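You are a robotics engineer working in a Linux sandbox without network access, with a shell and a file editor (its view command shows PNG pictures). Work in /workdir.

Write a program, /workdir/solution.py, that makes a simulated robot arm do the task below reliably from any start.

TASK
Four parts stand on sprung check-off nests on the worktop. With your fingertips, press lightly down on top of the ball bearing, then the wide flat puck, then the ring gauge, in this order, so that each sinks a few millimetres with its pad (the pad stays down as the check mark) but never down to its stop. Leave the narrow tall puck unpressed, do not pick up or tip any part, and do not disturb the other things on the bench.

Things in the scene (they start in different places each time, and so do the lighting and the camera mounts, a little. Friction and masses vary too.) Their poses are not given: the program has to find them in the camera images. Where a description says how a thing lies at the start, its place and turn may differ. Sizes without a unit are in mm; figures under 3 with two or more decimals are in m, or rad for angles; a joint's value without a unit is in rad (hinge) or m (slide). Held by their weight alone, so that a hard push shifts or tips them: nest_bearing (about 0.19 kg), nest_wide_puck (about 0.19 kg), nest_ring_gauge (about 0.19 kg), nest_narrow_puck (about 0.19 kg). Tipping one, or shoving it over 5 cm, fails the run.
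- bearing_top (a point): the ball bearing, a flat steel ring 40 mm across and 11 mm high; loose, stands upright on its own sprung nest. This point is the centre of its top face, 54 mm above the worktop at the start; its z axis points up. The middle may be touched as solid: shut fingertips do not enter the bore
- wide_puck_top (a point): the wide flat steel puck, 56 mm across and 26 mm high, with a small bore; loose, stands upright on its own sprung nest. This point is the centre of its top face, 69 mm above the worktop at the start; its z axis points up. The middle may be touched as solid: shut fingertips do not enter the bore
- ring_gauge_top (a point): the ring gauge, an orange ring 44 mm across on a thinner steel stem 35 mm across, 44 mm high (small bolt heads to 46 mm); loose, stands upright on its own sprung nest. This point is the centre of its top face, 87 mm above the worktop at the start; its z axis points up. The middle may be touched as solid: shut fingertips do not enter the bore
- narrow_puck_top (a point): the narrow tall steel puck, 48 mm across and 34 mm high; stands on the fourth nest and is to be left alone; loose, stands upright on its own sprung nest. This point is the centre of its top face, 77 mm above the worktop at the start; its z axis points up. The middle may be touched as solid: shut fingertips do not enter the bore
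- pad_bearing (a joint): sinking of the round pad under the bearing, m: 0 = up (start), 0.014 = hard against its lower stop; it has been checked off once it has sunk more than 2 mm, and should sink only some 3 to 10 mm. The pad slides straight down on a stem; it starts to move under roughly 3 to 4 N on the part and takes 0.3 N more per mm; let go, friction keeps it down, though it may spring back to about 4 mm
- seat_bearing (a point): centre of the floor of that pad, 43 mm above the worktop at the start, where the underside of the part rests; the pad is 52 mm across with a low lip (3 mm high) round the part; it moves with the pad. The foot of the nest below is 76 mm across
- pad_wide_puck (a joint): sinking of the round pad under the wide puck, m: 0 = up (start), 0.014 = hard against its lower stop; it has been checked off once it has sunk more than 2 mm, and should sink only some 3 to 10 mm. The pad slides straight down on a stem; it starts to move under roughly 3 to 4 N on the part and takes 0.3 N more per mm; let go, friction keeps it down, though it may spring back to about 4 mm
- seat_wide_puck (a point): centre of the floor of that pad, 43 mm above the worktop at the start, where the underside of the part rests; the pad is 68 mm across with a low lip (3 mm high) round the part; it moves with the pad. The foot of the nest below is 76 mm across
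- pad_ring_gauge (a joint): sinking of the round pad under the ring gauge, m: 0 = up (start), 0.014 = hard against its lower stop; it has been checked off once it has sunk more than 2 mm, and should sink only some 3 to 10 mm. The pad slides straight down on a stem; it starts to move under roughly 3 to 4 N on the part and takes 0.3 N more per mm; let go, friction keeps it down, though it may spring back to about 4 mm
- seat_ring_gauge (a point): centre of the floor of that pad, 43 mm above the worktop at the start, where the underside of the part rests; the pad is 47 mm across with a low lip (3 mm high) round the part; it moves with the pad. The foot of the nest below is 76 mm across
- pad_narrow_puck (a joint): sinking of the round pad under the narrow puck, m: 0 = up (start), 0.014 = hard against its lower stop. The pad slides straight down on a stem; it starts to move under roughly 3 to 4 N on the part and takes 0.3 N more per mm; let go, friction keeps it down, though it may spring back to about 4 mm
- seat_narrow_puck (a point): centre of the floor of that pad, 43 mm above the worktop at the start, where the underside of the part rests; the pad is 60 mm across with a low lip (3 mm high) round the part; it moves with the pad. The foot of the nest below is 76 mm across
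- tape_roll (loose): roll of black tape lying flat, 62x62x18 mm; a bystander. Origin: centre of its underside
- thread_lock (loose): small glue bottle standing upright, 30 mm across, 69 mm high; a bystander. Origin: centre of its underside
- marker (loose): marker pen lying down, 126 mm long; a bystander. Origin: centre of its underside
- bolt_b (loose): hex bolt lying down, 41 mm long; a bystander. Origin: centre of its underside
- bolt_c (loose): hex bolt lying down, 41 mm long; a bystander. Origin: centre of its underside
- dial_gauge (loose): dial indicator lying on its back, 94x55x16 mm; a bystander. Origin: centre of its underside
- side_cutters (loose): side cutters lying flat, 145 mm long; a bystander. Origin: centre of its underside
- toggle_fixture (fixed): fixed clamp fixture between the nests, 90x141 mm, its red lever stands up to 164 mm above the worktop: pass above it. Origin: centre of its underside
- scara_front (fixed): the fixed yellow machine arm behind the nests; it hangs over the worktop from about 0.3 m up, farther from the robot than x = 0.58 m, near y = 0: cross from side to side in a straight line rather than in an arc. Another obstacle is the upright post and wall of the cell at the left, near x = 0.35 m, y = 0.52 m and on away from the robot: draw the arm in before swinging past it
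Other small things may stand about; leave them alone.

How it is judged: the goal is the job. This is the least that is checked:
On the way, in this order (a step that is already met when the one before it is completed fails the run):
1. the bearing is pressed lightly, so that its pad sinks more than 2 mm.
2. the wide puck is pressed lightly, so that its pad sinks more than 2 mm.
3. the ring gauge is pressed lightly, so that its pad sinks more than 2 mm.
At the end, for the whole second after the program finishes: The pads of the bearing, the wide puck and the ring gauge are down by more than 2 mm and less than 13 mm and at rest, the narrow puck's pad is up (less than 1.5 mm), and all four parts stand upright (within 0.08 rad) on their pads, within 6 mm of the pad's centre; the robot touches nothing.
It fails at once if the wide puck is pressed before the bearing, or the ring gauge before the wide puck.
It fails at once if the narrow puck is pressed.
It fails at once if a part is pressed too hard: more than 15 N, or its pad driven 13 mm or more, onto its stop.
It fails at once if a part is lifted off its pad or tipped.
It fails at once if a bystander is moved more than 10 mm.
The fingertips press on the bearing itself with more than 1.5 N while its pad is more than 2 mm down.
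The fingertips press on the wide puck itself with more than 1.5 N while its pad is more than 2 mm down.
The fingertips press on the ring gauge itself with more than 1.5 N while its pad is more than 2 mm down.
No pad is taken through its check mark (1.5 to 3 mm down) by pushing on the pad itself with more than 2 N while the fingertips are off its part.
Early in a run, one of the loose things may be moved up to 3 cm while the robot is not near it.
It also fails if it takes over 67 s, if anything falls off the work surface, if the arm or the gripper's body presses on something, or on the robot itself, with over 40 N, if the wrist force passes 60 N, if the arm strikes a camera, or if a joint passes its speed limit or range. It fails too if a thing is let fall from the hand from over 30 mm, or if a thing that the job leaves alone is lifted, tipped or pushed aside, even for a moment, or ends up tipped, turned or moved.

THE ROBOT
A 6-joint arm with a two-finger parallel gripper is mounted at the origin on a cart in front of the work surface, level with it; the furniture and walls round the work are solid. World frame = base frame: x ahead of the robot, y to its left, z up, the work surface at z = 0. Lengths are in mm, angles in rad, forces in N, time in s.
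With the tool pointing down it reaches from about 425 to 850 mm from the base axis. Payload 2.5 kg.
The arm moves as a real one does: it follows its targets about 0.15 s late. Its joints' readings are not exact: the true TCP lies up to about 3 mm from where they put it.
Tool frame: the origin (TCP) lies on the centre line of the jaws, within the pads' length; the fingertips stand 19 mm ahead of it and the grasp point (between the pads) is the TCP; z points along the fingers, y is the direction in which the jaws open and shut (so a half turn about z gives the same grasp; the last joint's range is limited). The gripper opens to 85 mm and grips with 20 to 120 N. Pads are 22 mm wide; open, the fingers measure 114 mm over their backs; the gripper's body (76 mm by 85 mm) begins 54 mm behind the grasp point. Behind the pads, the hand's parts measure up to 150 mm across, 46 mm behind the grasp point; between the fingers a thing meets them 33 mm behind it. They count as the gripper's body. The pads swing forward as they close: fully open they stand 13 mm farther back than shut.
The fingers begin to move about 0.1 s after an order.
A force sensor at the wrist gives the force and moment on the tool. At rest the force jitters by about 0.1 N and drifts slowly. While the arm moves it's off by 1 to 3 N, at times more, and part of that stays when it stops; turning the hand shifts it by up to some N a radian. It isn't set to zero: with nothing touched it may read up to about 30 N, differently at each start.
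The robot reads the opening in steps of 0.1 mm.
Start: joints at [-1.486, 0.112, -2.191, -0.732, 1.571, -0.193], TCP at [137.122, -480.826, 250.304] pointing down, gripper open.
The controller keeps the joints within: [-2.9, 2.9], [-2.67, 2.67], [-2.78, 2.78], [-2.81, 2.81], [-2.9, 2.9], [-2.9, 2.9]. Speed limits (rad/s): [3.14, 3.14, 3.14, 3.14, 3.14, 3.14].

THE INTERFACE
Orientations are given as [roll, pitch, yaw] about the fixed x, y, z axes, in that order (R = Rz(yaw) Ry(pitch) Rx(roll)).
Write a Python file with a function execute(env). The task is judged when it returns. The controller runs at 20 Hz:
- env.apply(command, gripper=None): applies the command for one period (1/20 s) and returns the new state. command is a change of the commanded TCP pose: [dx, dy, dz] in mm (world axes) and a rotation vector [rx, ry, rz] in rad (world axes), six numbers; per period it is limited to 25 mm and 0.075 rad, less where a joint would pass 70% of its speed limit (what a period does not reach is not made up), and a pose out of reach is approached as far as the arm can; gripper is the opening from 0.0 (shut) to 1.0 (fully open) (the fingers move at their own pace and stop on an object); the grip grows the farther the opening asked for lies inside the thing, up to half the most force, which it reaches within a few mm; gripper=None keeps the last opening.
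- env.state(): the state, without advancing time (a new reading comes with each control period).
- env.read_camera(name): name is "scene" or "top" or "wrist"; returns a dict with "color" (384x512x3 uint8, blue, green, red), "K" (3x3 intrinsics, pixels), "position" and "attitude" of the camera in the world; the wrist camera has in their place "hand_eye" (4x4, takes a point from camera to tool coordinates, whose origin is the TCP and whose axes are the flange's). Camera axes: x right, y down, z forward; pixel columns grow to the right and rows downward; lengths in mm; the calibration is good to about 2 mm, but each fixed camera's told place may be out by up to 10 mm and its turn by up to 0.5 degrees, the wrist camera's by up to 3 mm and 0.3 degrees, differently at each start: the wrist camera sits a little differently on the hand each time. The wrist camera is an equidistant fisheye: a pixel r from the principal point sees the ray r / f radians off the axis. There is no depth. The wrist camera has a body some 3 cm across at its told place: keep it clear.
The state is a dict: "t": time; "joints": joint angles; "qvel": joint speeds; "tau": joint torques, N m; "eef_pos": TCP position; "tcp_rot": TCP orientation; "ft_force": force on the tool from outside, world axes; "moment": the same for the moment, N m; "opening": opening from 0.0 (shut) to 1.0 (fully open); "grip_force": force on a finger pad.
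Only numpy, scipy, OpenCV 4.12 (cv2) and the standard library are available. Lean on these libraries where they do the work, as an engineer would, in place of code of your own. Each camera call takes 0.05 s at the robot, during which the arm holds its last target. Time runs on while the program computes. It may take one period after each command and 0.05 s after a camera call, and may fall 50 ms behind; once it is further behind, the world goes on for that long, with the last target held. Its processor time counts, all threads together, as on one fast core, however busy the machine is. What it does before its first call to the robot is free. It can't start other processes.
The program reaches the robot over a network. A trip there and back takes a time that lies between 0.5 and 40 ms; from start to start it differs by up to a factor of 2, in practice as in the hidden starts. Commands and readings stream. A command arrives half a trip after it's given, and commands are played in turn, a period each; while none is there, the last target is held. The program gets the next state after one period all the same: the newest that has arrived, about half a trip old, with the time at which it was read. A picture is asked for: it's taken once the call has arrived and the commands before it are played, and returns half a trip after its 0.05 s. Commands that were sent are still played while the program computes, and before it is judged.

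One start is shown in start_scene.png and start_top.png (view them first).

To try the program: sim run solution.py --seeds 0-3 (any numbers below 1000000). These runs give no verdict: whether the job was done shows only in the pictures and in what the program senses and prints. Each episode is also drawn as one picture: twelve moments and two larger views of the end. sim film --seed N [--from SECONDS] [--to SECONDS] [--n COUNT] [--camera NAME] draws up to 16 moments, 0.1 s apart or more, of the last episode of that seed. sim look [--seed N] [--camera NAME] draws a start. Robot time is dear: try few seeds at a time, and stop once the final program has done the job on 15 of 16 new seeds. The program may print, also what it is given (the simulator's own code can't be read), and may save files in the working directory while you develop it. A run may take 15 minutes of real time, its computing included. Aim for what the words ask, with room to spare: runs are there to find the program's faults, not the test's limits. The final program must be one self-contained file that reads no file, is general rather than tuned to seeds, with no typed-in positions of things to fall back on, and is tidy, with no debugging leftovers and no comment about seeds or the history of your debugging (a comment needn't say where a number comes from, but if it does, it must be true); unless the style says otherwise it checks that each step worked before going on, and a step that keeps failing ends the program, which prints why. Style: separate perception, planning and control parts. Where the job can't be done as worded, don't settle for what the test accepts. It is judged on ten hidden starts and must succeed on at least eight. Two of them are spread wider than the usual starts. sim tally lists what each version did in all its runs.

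```bash
cd /workdir; ls -la; sim --help; nproc; python3 -c "import cv2,scipy,numpy;print(cv2.__version__,scipy.__version__,numpy.__version__)"
```

View /workdir/start_scene.png

View /workdir/start_top.png

```text
total 508
drwxr-xr-x  3 agent agent   4096 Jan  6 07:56 .
drwxr-xr-x 23 root  root    4096 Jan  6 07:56 ..
drwxr-xr-x  2 agent agent   4096 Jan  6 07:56 pics
-rw-r--r--  1 agent agent 307014 Jan  1  1970 start_scene.png
-rw-r--r--  1 agent agent 199318 Jan  1  1970 start_top.png
usage: sim [-h] {run,look,film,tally} ...

positional arguments:
  {run,look,film,tally}

options:
  -h, --help            show this help message and exit
4
4.12.0 1.16.1 2.3.5
```

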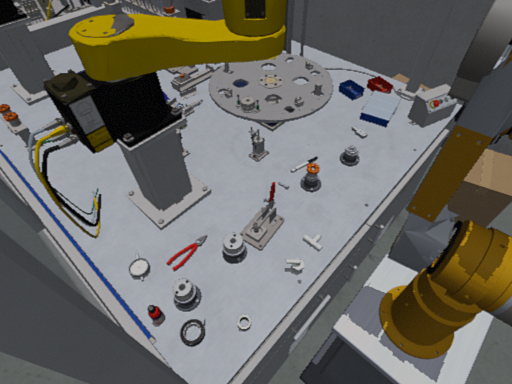

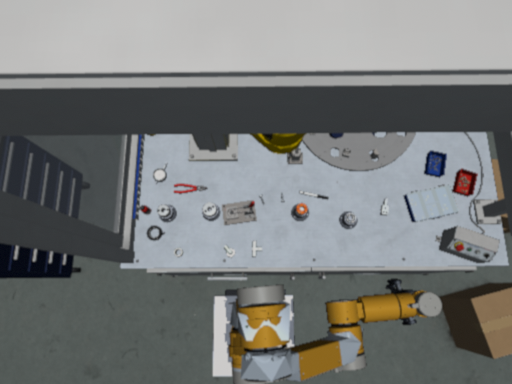

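```bash
cd /workdir; for c in run look film tally; do sim $c --help; done; sim look --seed 1 --camera wrist; sim look --seed 1 --camera top; sim look --seed 2; ls pics
```

```text
usage: sim run [-h] [--seeds SEEDS] [--film] program

positional arguments:
  program

options:
  -h, --help     show this help message and exit
  --seeds SEEDS
  --film
usage: sim look [-h] [--seed SEED] [--camera CAMERA]

options:
  -h, --help       show this help message and exit
  --seed SEED
  --camera CAMERA
usage: sim film [-h] [--seed SEED] [--from START] [--to STOP] [--n N]
                [--camera CAMERA]

options:
  -h, --help       show this help message and exit
  --seed SEED
  --from START
  --to STOP
  --n N
  --camera CAMERA
usage: sim tally [-h] [program]

positional arguments:
  program

options:
  -h, --help  show this help message and exit
picture: /workdir/pics/look_1.png
picture: /workdir/pics/look_2.png
picture: /workdir/pics/look_3.png
look_1.png
look_2.png
look_3.png
```

View /workdir/pics/look_1.png

View /workdir/pics/look_2.png

View /workdir/pics/look_3.png

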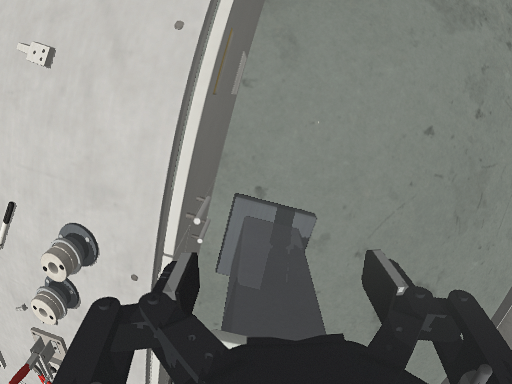

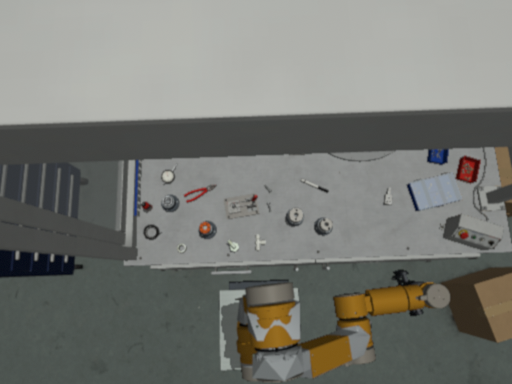

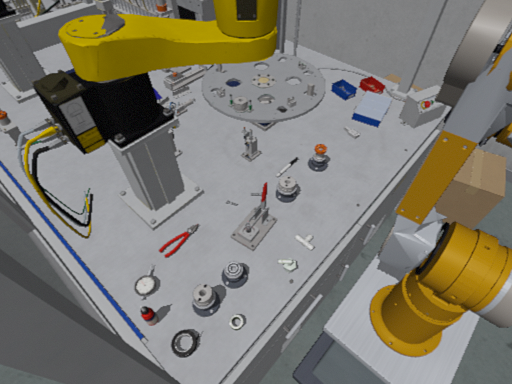

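```bash
cd /workdir; mkdir -p data; cat > probe0.py <<'E'
import pickle,time,numpy as np
def execute(env):
    s=env.state(); print(s)
    d={n:env.read_camera(n) for n in ('scene','top','wrist')}
    for n in d: print(n,{k:v for k,v in d[n].items() if k!='color'})
    d['s']=s
    pickle.dump(d,open('data/p0_%d.pkl'%(time.time()*1000),'wb'))
E
sim run probe0.py --seeds 0-1; ls data
```

```text
seed 0: ran (1.46 s)
  peaks (forces smoothed over 0.04 s; joint_speed as a share of its limit): {'wrist_N': 0.29, 'joint_speed': 0.0}
  printed:
    {'t': 0.0, 'joints': array([-1.4855267 ,  0.1164688 , -2.19816366, -0.72719585,  1.57080383,
           -0.19252958]), 'qvel': array([ 8.97889248e-04, -4.78105848e-03,  5.92116009e-03, -5.38224550e-03,
           -1.53640440e-03, -5.83544860e-05]), 'tau': array([ 7.61629151e-03, -2.56797801e+01,  1.97780290e+01, -5.74472797e+00,
           -1.84581388e-03,  3.56587792e-03]), 'eef_pos': array([ 136.74384066, -476.54289062,  243.64962575]), 'tcp_rot': array([-3.13840101,  0.01633136, -1.29297112]), 'ft_force': array([  3.12714895,   6.04606565, -10.12943603]), 'moment': array([ 0.20077514, -0.01130366,  0.05575093]), 'grip_force': 0.0, 'opening': 1.000046838407494}
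    scene {'K': array([[307.2969218 ,   0.        , 262.00598538],
           [  0.        , 307.2969218 , 193.31672717],
           [  0.        ,   0.        ,   1.        ]]), 'position': array([115.02209052, 446.0485511 , 835.44192893]), 'attitude': array([-2.46530964,  0.01721441, -2.45814387])}
    top {'K': array([[362.74027965,   0.        , 257.32536188],
           [  0.        , 362.74027965, 195.8780511 ],
           [  0.        ,   0.        ,   1.        ]]), 'position': array([ 215.32879104,    8.24326553, 1511.27091104]), 'attitude': array([-2.91438817e+00, -7.80375207e-04, -1.55252311e+00])}
    wrist {'K': array([[297.31863964,   0.        , 260.61939891],
           [  0.        , 297.31863964, 196.41399347],
           [  0.        ,   0.        ,   1.        ]]), 'hand_eye': array([[ 5.38116192e-04, -9.53218481e-01, -3.02281719e-01,
             7.54645918e+01],
           [ 9.99999734e-01,  3.64314291e-04,  6.31347917e-04,
            -1.34430049e+01],
           [-4.91686953e-04, -3.02281978e-01,  9.53218424e-01,
            -1.24037850e+02],
           [ 0.00000000e+00,  0.00000000e+00,  0.00000000e+00,
             1.00000000e+00]])}
seed 1: ran (1.46 s)
  peaks (forces smoothed over 0.04 s; joint_speed as a share of its limit): {'wrist_N': 0.29, 'joint_speed': 0.0}
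  printed:
    {'t': 0.0, 'joints': array([-1.48551286,  0.11648148, -2.19818296, -0.72720963,  1.57080774,
           -0.19249299]), 'qvel': array([-1.52501222e-05, -4.13735891e-03,  6.11591698e-03, -4.88763274e-03,
            1.00457743e-03,  1.09381770e-03]), 'tau': array([ 9.55766413e-03, -2.56915195e+01,  1.97824599e+01, -5.74339847e+00,
            8.04698894e-03,  8.32170989e-03]), 'eef_pos': array([ 136.75075334, -476.5349173 ,  243.63794108]), 'tcp_rot': array([-3.13839429,  0.01634859, -1.29299383]), 'ft_force': array([ 0.91021826, -5.73844764, -2.61132558]), 'moment': array([ 0.01696832, -0.00261128,  0.01893311]), 'grip_force': 0.0, 'opening': 1.000046838407494}
    scene {'K': array([[307.2969218 ,   0.        , 262.00598538],
           [  0.        , 307.2969218 , 193.31672717],
           [  0.        ,   0.        ,   1.        ]]), 'position': array([132.92365428, 465.60177776, 834.28022897]), 'attitude': array([-2.46024197,  0.00599954, -2.39350834])}
    top {'K': array([[362.74027965,   0.        , 257.32536188],
           [  0.        , 362.74027965, 195.8780511 ],
           [  0.        ,   0.        ,   1.        ]]), 'position': array([ 2.10157916e+02, -9.37391718e-01,  1.50361118e+03]), 'attitude': array([-2.93620686,  0.0101135 , -1.60695043])}
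    wrist {'K': array([[297.31863964,   0.        , 260.61939891],
           [  0.        , 297.31863964, 196.41399347],
           [  0.        ,   0.        ,   1.        ]]), 'hand_eye': array([[ 5.38116192e-04, -9.53218481e-01, -3.02281719e-01,
             7.54645590e+01],
           [ 9.99999734e-01,  3.64314291e-04,  6.31347917e-04,
            -1.34419945e+01],
           [-4.91686953e-04, -3.02281978e-01,  9.53218424e-01,
            -1.24039100e+02],
           [ 0.00000000e+00,  0.00000000e+00,  0.00000000e+00,
             1.00000000e+00]])}
2 run
p0_1799222285238.pkl
p0_1799222286207.pkl
```

```bash
cd /workdir; cat > ortho.py <<'E'
import pickle,glob,cv2,numpy as np
from scipy.spatial.transform import Rotation as Ro
out=[]
for f in sorted(glob.glob('data/p0*')):
    d=pickle.load(open(f,'rb'))
    for n in('top','scene'):
        c=d[n];R=Ro.from_euler('xyz',c['attitude']).as_matrix()
        X,Y=np.meshgrid(np.arange(800,250,-1.),np.arange(650,-650,-1.),indexing='ij')
        P=(np.dstack([X,Y,0*X])-c['position'])@R
        u=(P[...,:2]/P[...,2:]*c['K'][0,0]+c['K'][:2,2]).astype('f')
        im=cv2.remap(c['color'],u[...,0],u[...,1],cv2.INTER_CUBIC)
        for x in range(300,800,100): cv2.putText(im,str(x),(0,800-x),0,.5,(0,255,255)); cv2.line(im,(0,800-x),(1300,800-x),(0,255,255))
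        for y in range(-600,650,100): cv2.putText(im,str(y),(650-y,20),0,.5,(0,255,255)); cv2.line(im,(650-y,0),(650-y,550),(0,255,255))
        out.append(im)
cv2.imwrite('o.png',np.vstack(out[:3]))
E
python3 ortho.py
```

View /workdir/o.png

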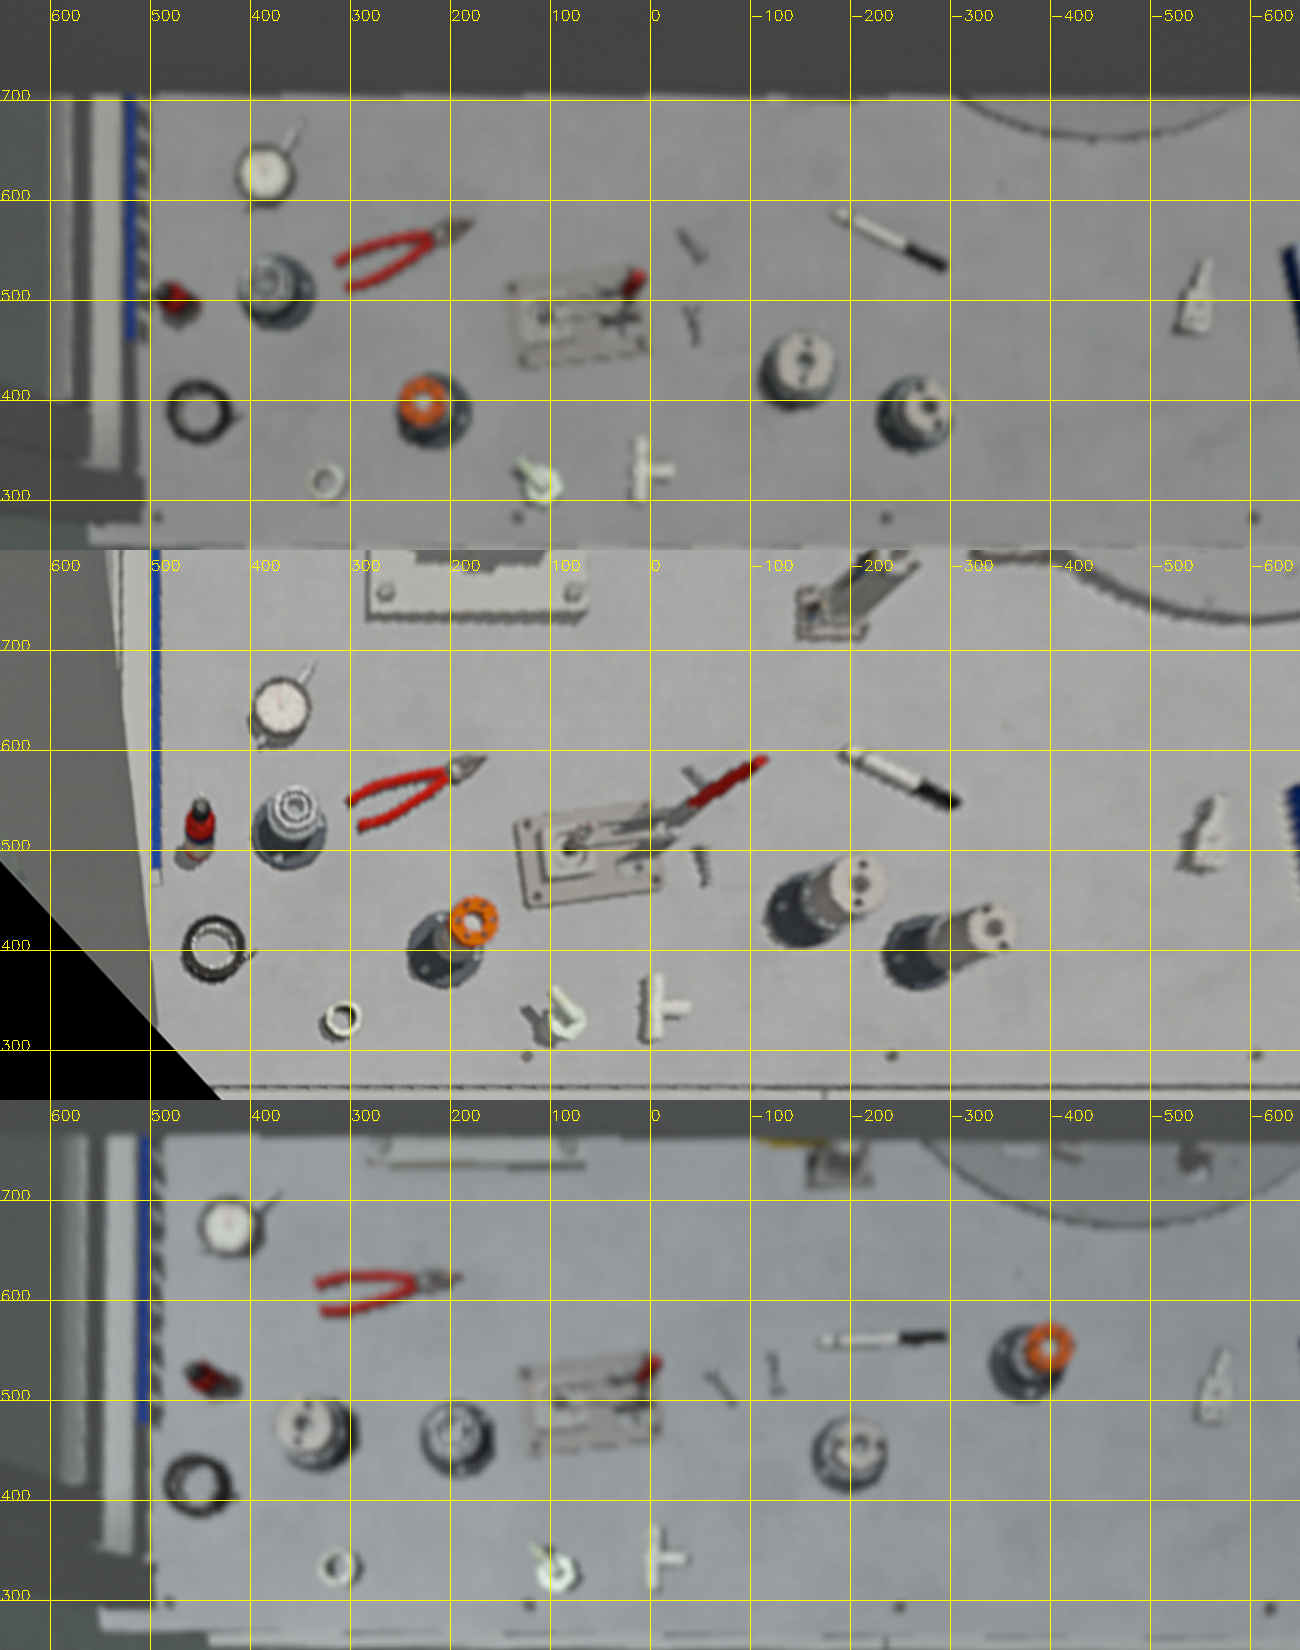

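```bash
cd /workdir; cat > probe1.py <<'E'
import pickle,time,numpy as np
from scipy.spatial.transform import Rotation as Ro
RT=Ro.from_euler('xyz',[np.pi,0,-np.pi/2])
def execute(env):
    log=[];shots=[]
    def ap(c):
        s=env.apply(c,0.0);log.append((np.array(c),s));return s
    def hold(n):
        for _ in range(n): ap(np.zeros(6))
    def go(p,v=250):
        s=env.state();d=np.array(p)-s['eef_pos'];r=(RT*Ro.from_euler('xyz',s['tcp_rot']).inv()).as_rotvec()
        n=max(8,int(np.linalg.norm(d)/v*20*1.5));u=np.linspace(0,1,n+1);u=np.diff(u*u*(3-2*u))
        for k in u: ap(np.r_[d*k,r*k])
        hold(8);s=env.state();print(round(s['t'],2),p,s['eef_pos'].round(1),s['tcp_rot'].round(3),s['joints'].round(2),s['ft_force'].round(1))
    hold(10);print(env.state()['eef_pos'])
    fixed={n:env.read_camera(n) for n in('top','scene')}
    for y in range(-360,421,130):
        go([450,y,225]);shots.append((env.read_camera('wrist'),env.state()))
    pickle.dump(dict(log=log,shots=shots,fixed=fixed),open('data/p1_%d.pkl'%(time.time()*1000),'wb'))
E
sed -i 's/range(-360,421,130)/range(-370,361,120)/' probe1.py
sim run probe1.py --seeds 0; for s in 3 4 5 6 7 8 9 10 11 12 13 14; do sim look --seed $s --camera top; done; ls pics
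```

```text
seed 0: ran (11.22 s)
  peaks (forces smoothed over 0.04 s; joint_speed as a share of its limit): {'wrist_N': 1.26, 'joint_speed': 0.23}
  printed:
    [ 136.75904002 -476.59105827  243.72073388]
    2.96 [450, -370, 225] [ 450.1 -374.4  231.6] [ 3.139 -0.016 -1.571] [-0.85  0.36 -1.94 -0.74  1.56  0.72] [  4.    5.8 -10.3]
    4.11 [450, -250, 225] [ 450.1 -250.4  224.8] [ 3.141 -0.    -1.571] [-0.69  0.21 -2.18 -0.82  1.57  0.88] [  4.1   5.7 -10. ]
    5.26 [450, -130, 225] [ 450.2 -129.8  225.4] [-3.14   0.    -1.571] [-0.49  0.09 -2.33 -0.85  1.57  1.08] [  4.1   5.5 -10.1]
    6.41 [450, -10, 225] [450.  -10.1 224.9] [ 3.141 -0.    -1.571] [-0.24  0.05 -2.39 -0.86  1.57  1.33] [  4.2   5.7 -10.2]
    7.57 [450, 110, 225] [450.  109.9 225. ] [-3.141 -0.    -1.571] [ 0.03  0.08 -2.35 -0.86  1.57  1.6 ] [  4.2   5.6 -10.1]
    8.72 [450, 230, 225] [450.  230.  224.8] [ 3.141 -0.    -1.571] [ 0.28  0.19 -2.21 -0.83  1.57  1.85] [  4.1   5.6 -10. ]
    9.87 [450, 350, 225] [449.8 350.2 224.8] [ 3.141  0.    -1.57 ] [ 0.49  0.34 -2.   -0.77  1.57  2.06] [  4.    5.5 -10.2]
seed 0 drawn, picture: /workdir/pics/film_3_0.png
1 run
picture: /workdir/pics/look_4.png
picture: /workdir/pics/look_5.png
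picture: /workdir/pics/look_6.png
picture: /workdir/pics/look_7.png
picture: /workdir/pics/look_8.png
picture: /workdir/pics/look_9.png
picture: /workdir/pics/look_10.png
picture: /workdir/pics/look_11.png
picture: /workdir/pics/look_12.png
picture: /workdir/pics/look_13.png
picture: /workdir/pics/look_14.png
picture: /workdir/pics/look_15.png
film_3_0.png
look_1.png
look_10.png
look_11.png
look_12.png
look_13.png
look_14.png
look_15.png
look_2.png
look_3.png
look_4.png
look_5.png
look_6.png
look_7.png
look_8.png
look_9.png
```

```bash
cd /workdir; cat > m.py <<'E'
import pickle,glob,cv2,numpy as np
d=pickle.load(open(sorted(glob.glob('data/p1*'))[-1],'rb'))
im=[s[0]['color'] for s in d['shots']]+[d['fixed'][n]['color'] for n in ('top','scene')]
cv2.imwrite('o.png',np.vstack([np.hstack(im[i:i+3]) for i in (0,3,6)]))
im=[cv2.resize(cv2.imread('pics/look_%d.png'%i)[130:280,110:430],None,fx=1.7,fy=1.7,interpolation=cv2.INTER_CUBIC) for i in range(4,16)]
cv2.imwrite('o2.png',np.vstack([np.hstack(im[i:i+3]) for i in (0,3,6,9)]))
for c,s in d['log'][:90:2]: print(round(s['t'],2),c[:3].round(1),s['eef_pos'].round(1),s['ft_force'].round(1),round(s['opening'],3))
E
python3 m.py
```

View /workdir/o.png

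View /workdir/o2.png

View /workdir/pics/film_3_0.png

```text
0.05 [0. 0. 0.] [ 136.8 -476.7  243.8] [ 3.3  5.9 -9.7] 1.0
0.15 [0. 0. 0.] [ 136.8 -476.6  243.7] [  3.2   6.1 -10. ] 0.935
0.25 [0. 0. 0.] [ 136.7 -476.5  243.6] [  3.1   6.  -10.2] 0.776
0.35 [0. 0. 0.] [ 136.8 -476.6  243.7] [ 3.1  6.1 -9.8] 0.604
0.45 [0. 0. 0.] [ 136.8 -476.6  243.7] [ 3.2  5.9 -9.9] 0.424
0.66 [ 0.6  0.2 -0. ] [ 136.8 -476.6  243.7] [  3.   6. -10.] 0.04
0.76 [ 2.9  1.  -0.2] [ 136.9 -476.5  243.7] [ 2.1  5.6 -9.8] 0.0
0.86 [ 4.9  1.7 -0.3] [ 140.3 -476.5  245. ] [  2.8   5.1 -10.1] 0.0
0.96 [ 6.7  2.3 -0.4] [ 147.9 -475.5  246.9] [  1.9   5.2 -10.1] 0.0
1.06 [ 8.2  2.8 -0.5] [ 159.4 -472.7  247.8] [  2.6   6.5 -10.1] 0.0
1.16 [ 9.5  3.2 -0.6] [ 174.  -468.4  248.5] [ 3.2  6.1 -9.9] 0.0
1.26 [10.5  3.6 -0.6] [ 191.3 -462.4  247.6] [  2.4   5.9 -10.1] 0.0
1.36 [11.3  3.8 -0.7] [ 210.8 -454.9  245.4] [  3.    7.8 -11.4] 0.0
1.46 [11.8  4.  -0.7] [ 232.2 -447.6  244.1] [  3.2   5.7 -10.8] 0.0
1.56 [12.   4.1 -0.7] [ 254.9 -439.9  242.8] [ 2.5  6.6 -9.8] 0.0
1.66 [12.   4.1 -0.7] [ 278.5 -431.8  241.3] [ 3.9  5.8 -9.3] 0.0
1.76 [11.8  4.  -0.7] [ 302.4 -423.7  239.8] [  3.2   6.5 -11. ] 0.0
1.86 [11.3  3.8 -0.7] [ 326.1 -415.6  238.3] [  4.7   4.8 -10.5] 0.0
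1.96 [10.5  3.6 -0.6] [ 349.2 -407.8  237. ] [  4.8   4.9 -10.4] 0.0
2.06 [ 9.5  3.2 -0.6] [ 371.3 -400.7  236.1] [ 4.3  5.9 -9.8] 0.0
2.16 [ 8.2  2.8 -0.5] [ 391.5 -393.7  234.7] [  3.3   6.  -10.7] 0.0
2.26 [ 6.7  2.3 -0.4] [ 409.4 -387.5  233.5] [ 4.7  6.3 -9.3] 0.0
2.36 [ 4.9  1.7 -0.3] [ 424.7 -382.2  232.4] [  3.9   6.1 -10.5] 0.0
2.46 [ 2.9  1.  -0.2] [ 436.7 -377.9  231.6] [  4.2   6.  -10.6] 0.0
2.56 [ 0.6  0.2 -0. ] [ 444.9 -375.3  231.2] [ 4.4  5.9 -9.9] 0.0
2.66 [0. 0. 0.] [ 448.9 -374.3  231.2] [  4.5   5.9 -10.2] 0.0
2.76 [0. 0. 0.] [ 449.8 -374.2  231.4] [  4.2   5.9 -10.5] 0.0
2.86 [0. 0. 0.] [ 450.  -374.4  231.6] [  4.    5.7 -10.2] 0.0
2.96 [0. 0. 0.] [ 450.1 -374.4  231.6] [  4.    5.8 -10.3] 0.0
3.11 [-0.   5.1 -0.3] [ 450.2 -374.3  231.6] [  4.    5.8 -10.3] 0.0
3.21 [-0.  10.  -0.5] [ 450.  -369.9  230.3] [  3.6   3.8 -10.4] 0.0
3.31 [-0.  12.7 -0.7] [ 449.8 -355.6  229.3] [  4.9   3.9 -10.3] 0.0
3.41 [-0.  13.2 -0.7] [ 450.2 -334.   228.7] [ 3.2  4.7 -9.5] 0.0
3.51 [-0.  11.6 -0.6] [ 450.4 -308.6  227.6] [  4.9   6.  -11.1] 0.0
3.61 [-0.   7.8 -0.4] [ 450.5 -283.8  226.6] [  4.    6.7 -11.8] 0.0
3.71 [-0.   1.8 -0.1] [ 450.4 -263.8  225.7] [  4.    5.8 -10.1] 0.0
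3.81 [0. 0. 0.] [ 450.5 -253.1  225.3] [  4.3   6.5 -10.4] 0.0
3.91 [0. 0. 0.] [ 450.4 -250.9  225.3] [  4.3   5.8 -10.2] 0.0
4.01 [0. 0. 0.] [ 450.2 -250.6  225. ] [  4.1   5.8 -10.2] 0.0
4.11 [0. 0. 0.] [ 450.1 -250.4  224.8] [  4.1   5.7 -10. ] 0.0
4.26 [-0.   4.9  0. ] [ 450.1 -250.1  224.9] [ 4.3  5.1 -9.9] 0.0
4.36 [-0.   9.7  0. ] [ 450.1 -245.6  224.9] [  4.    4.4 -10.7] 0.0
4.46 [-0.  12.3  0. ] [ 450.1 -231.6  224.9] [  4.9   5.3 -11. ] 0.0
4.56 [-0.  12.8  0. ] [ 450.4 -210.4  225.1] [  4.8   6.5 -11. ] 0.0
4.66 [-0.  11.2  0. ] [ 450.5 -185.8  225.4] [  4.8   4.8 -10.4] 0.0
```

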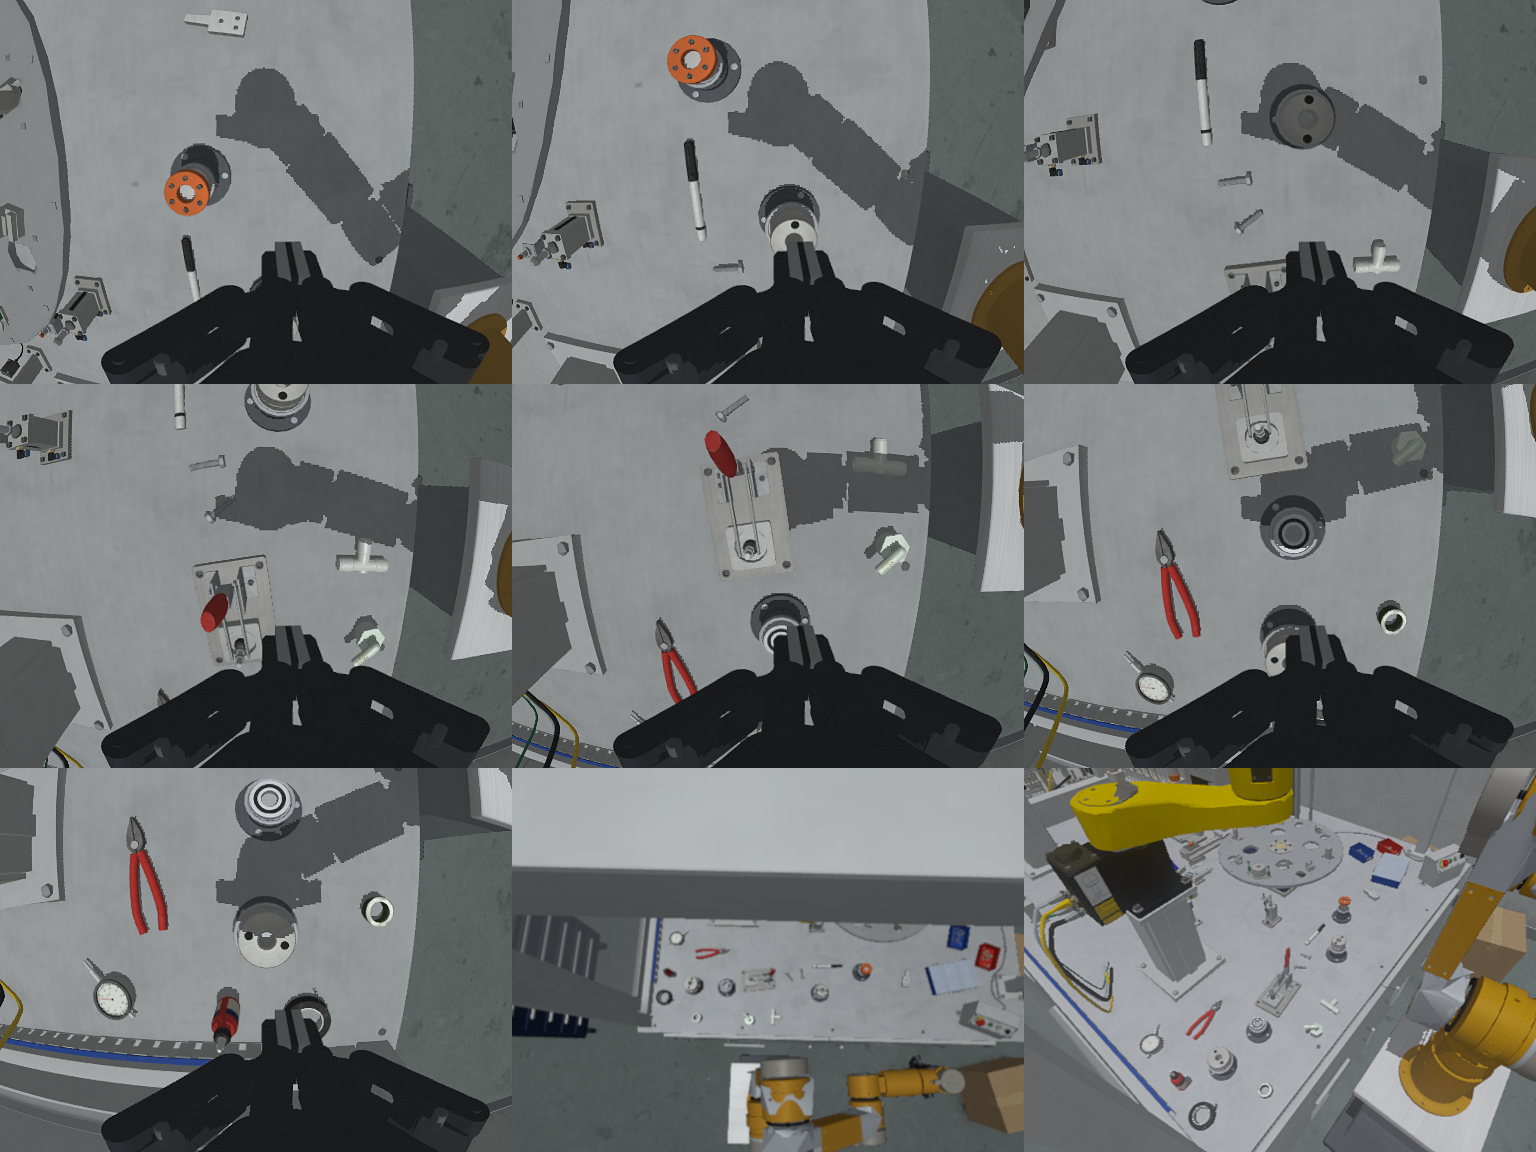

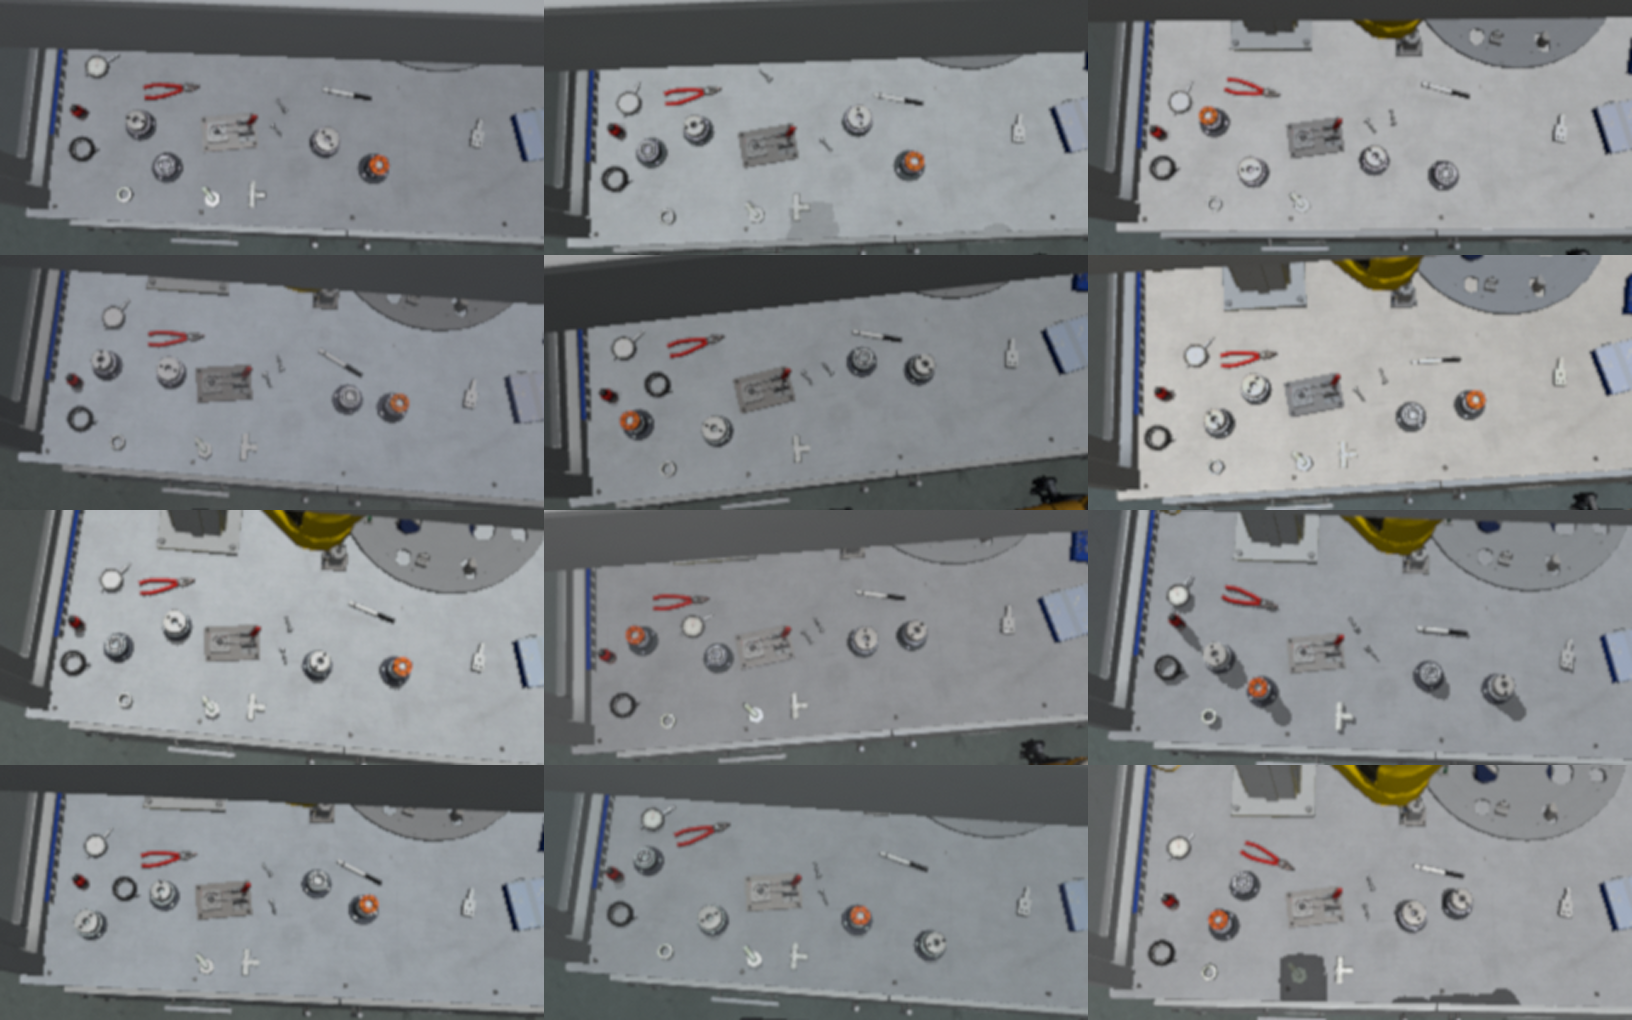

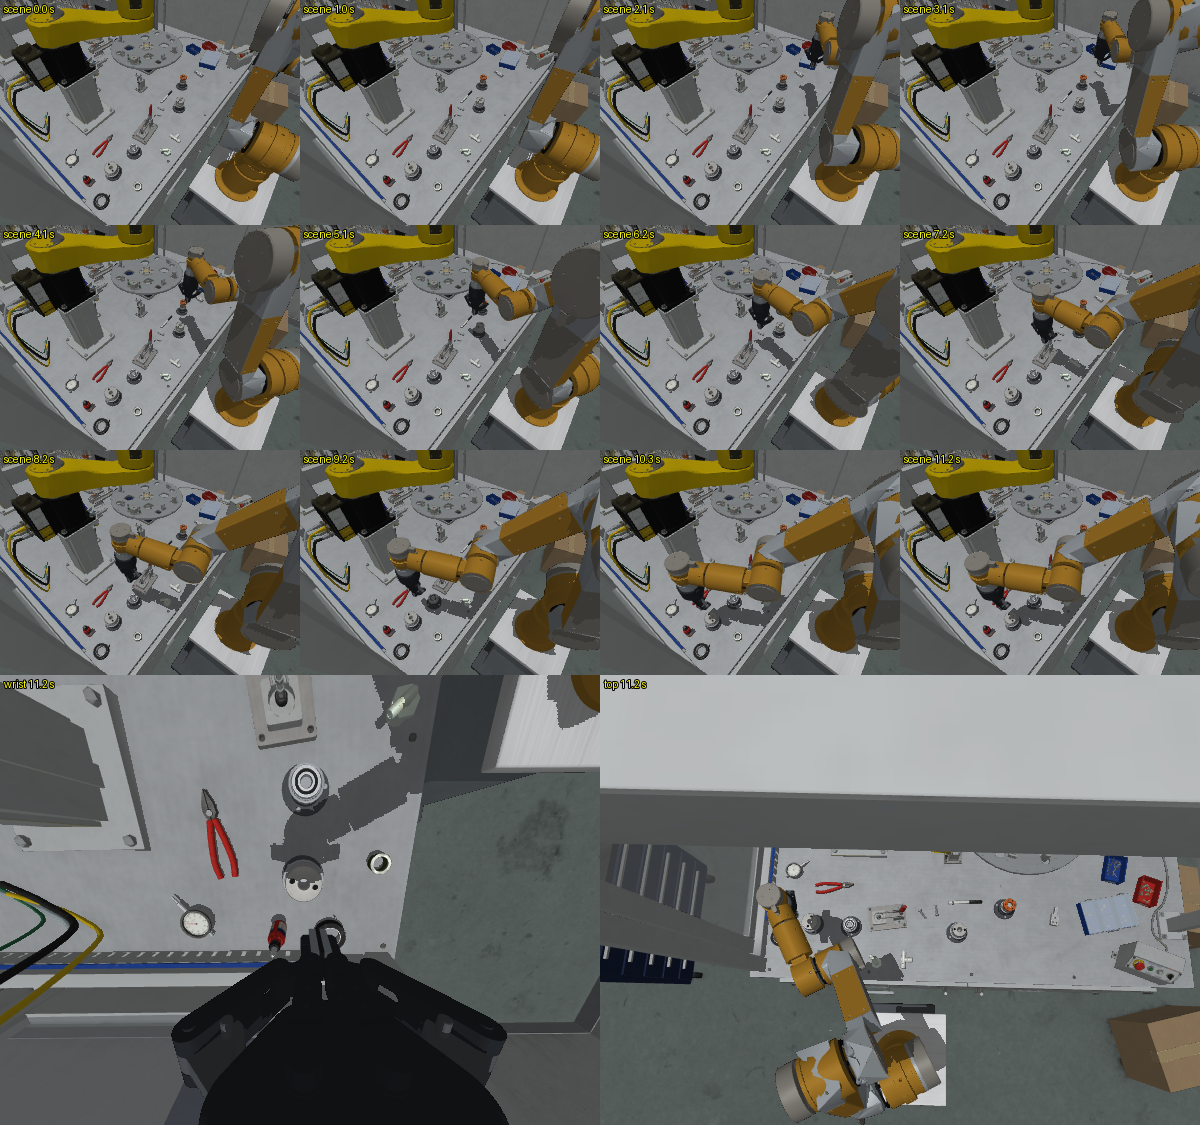

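```bash
cd /workdir; cat > m.py <<'E'
import pickle,glob,cv2,numpy as np
d=pickle.load(open(sorted(glob.glob('data/p1*'))[-1],'rb'))
L=[(0,195,180),(1,192,66),(1,280,220),(2,280,118),(3,278,45),(5,270,143),(6,245,45),(6,242,165)]
im=[cv2.resize(d['shots'][i][0]['color'][v-45:v+45,u-45:u+45],None,fx=4.5,fy=4.5,interpolation=cv2.INTER_CUBIC) for i,u,v in L]
cv2.imwrite('o.png',np.vstack([np.hstack(im[i:i+4]) for i in (0,4)]))
E
python3 m.py
```

View /workdir/o.png

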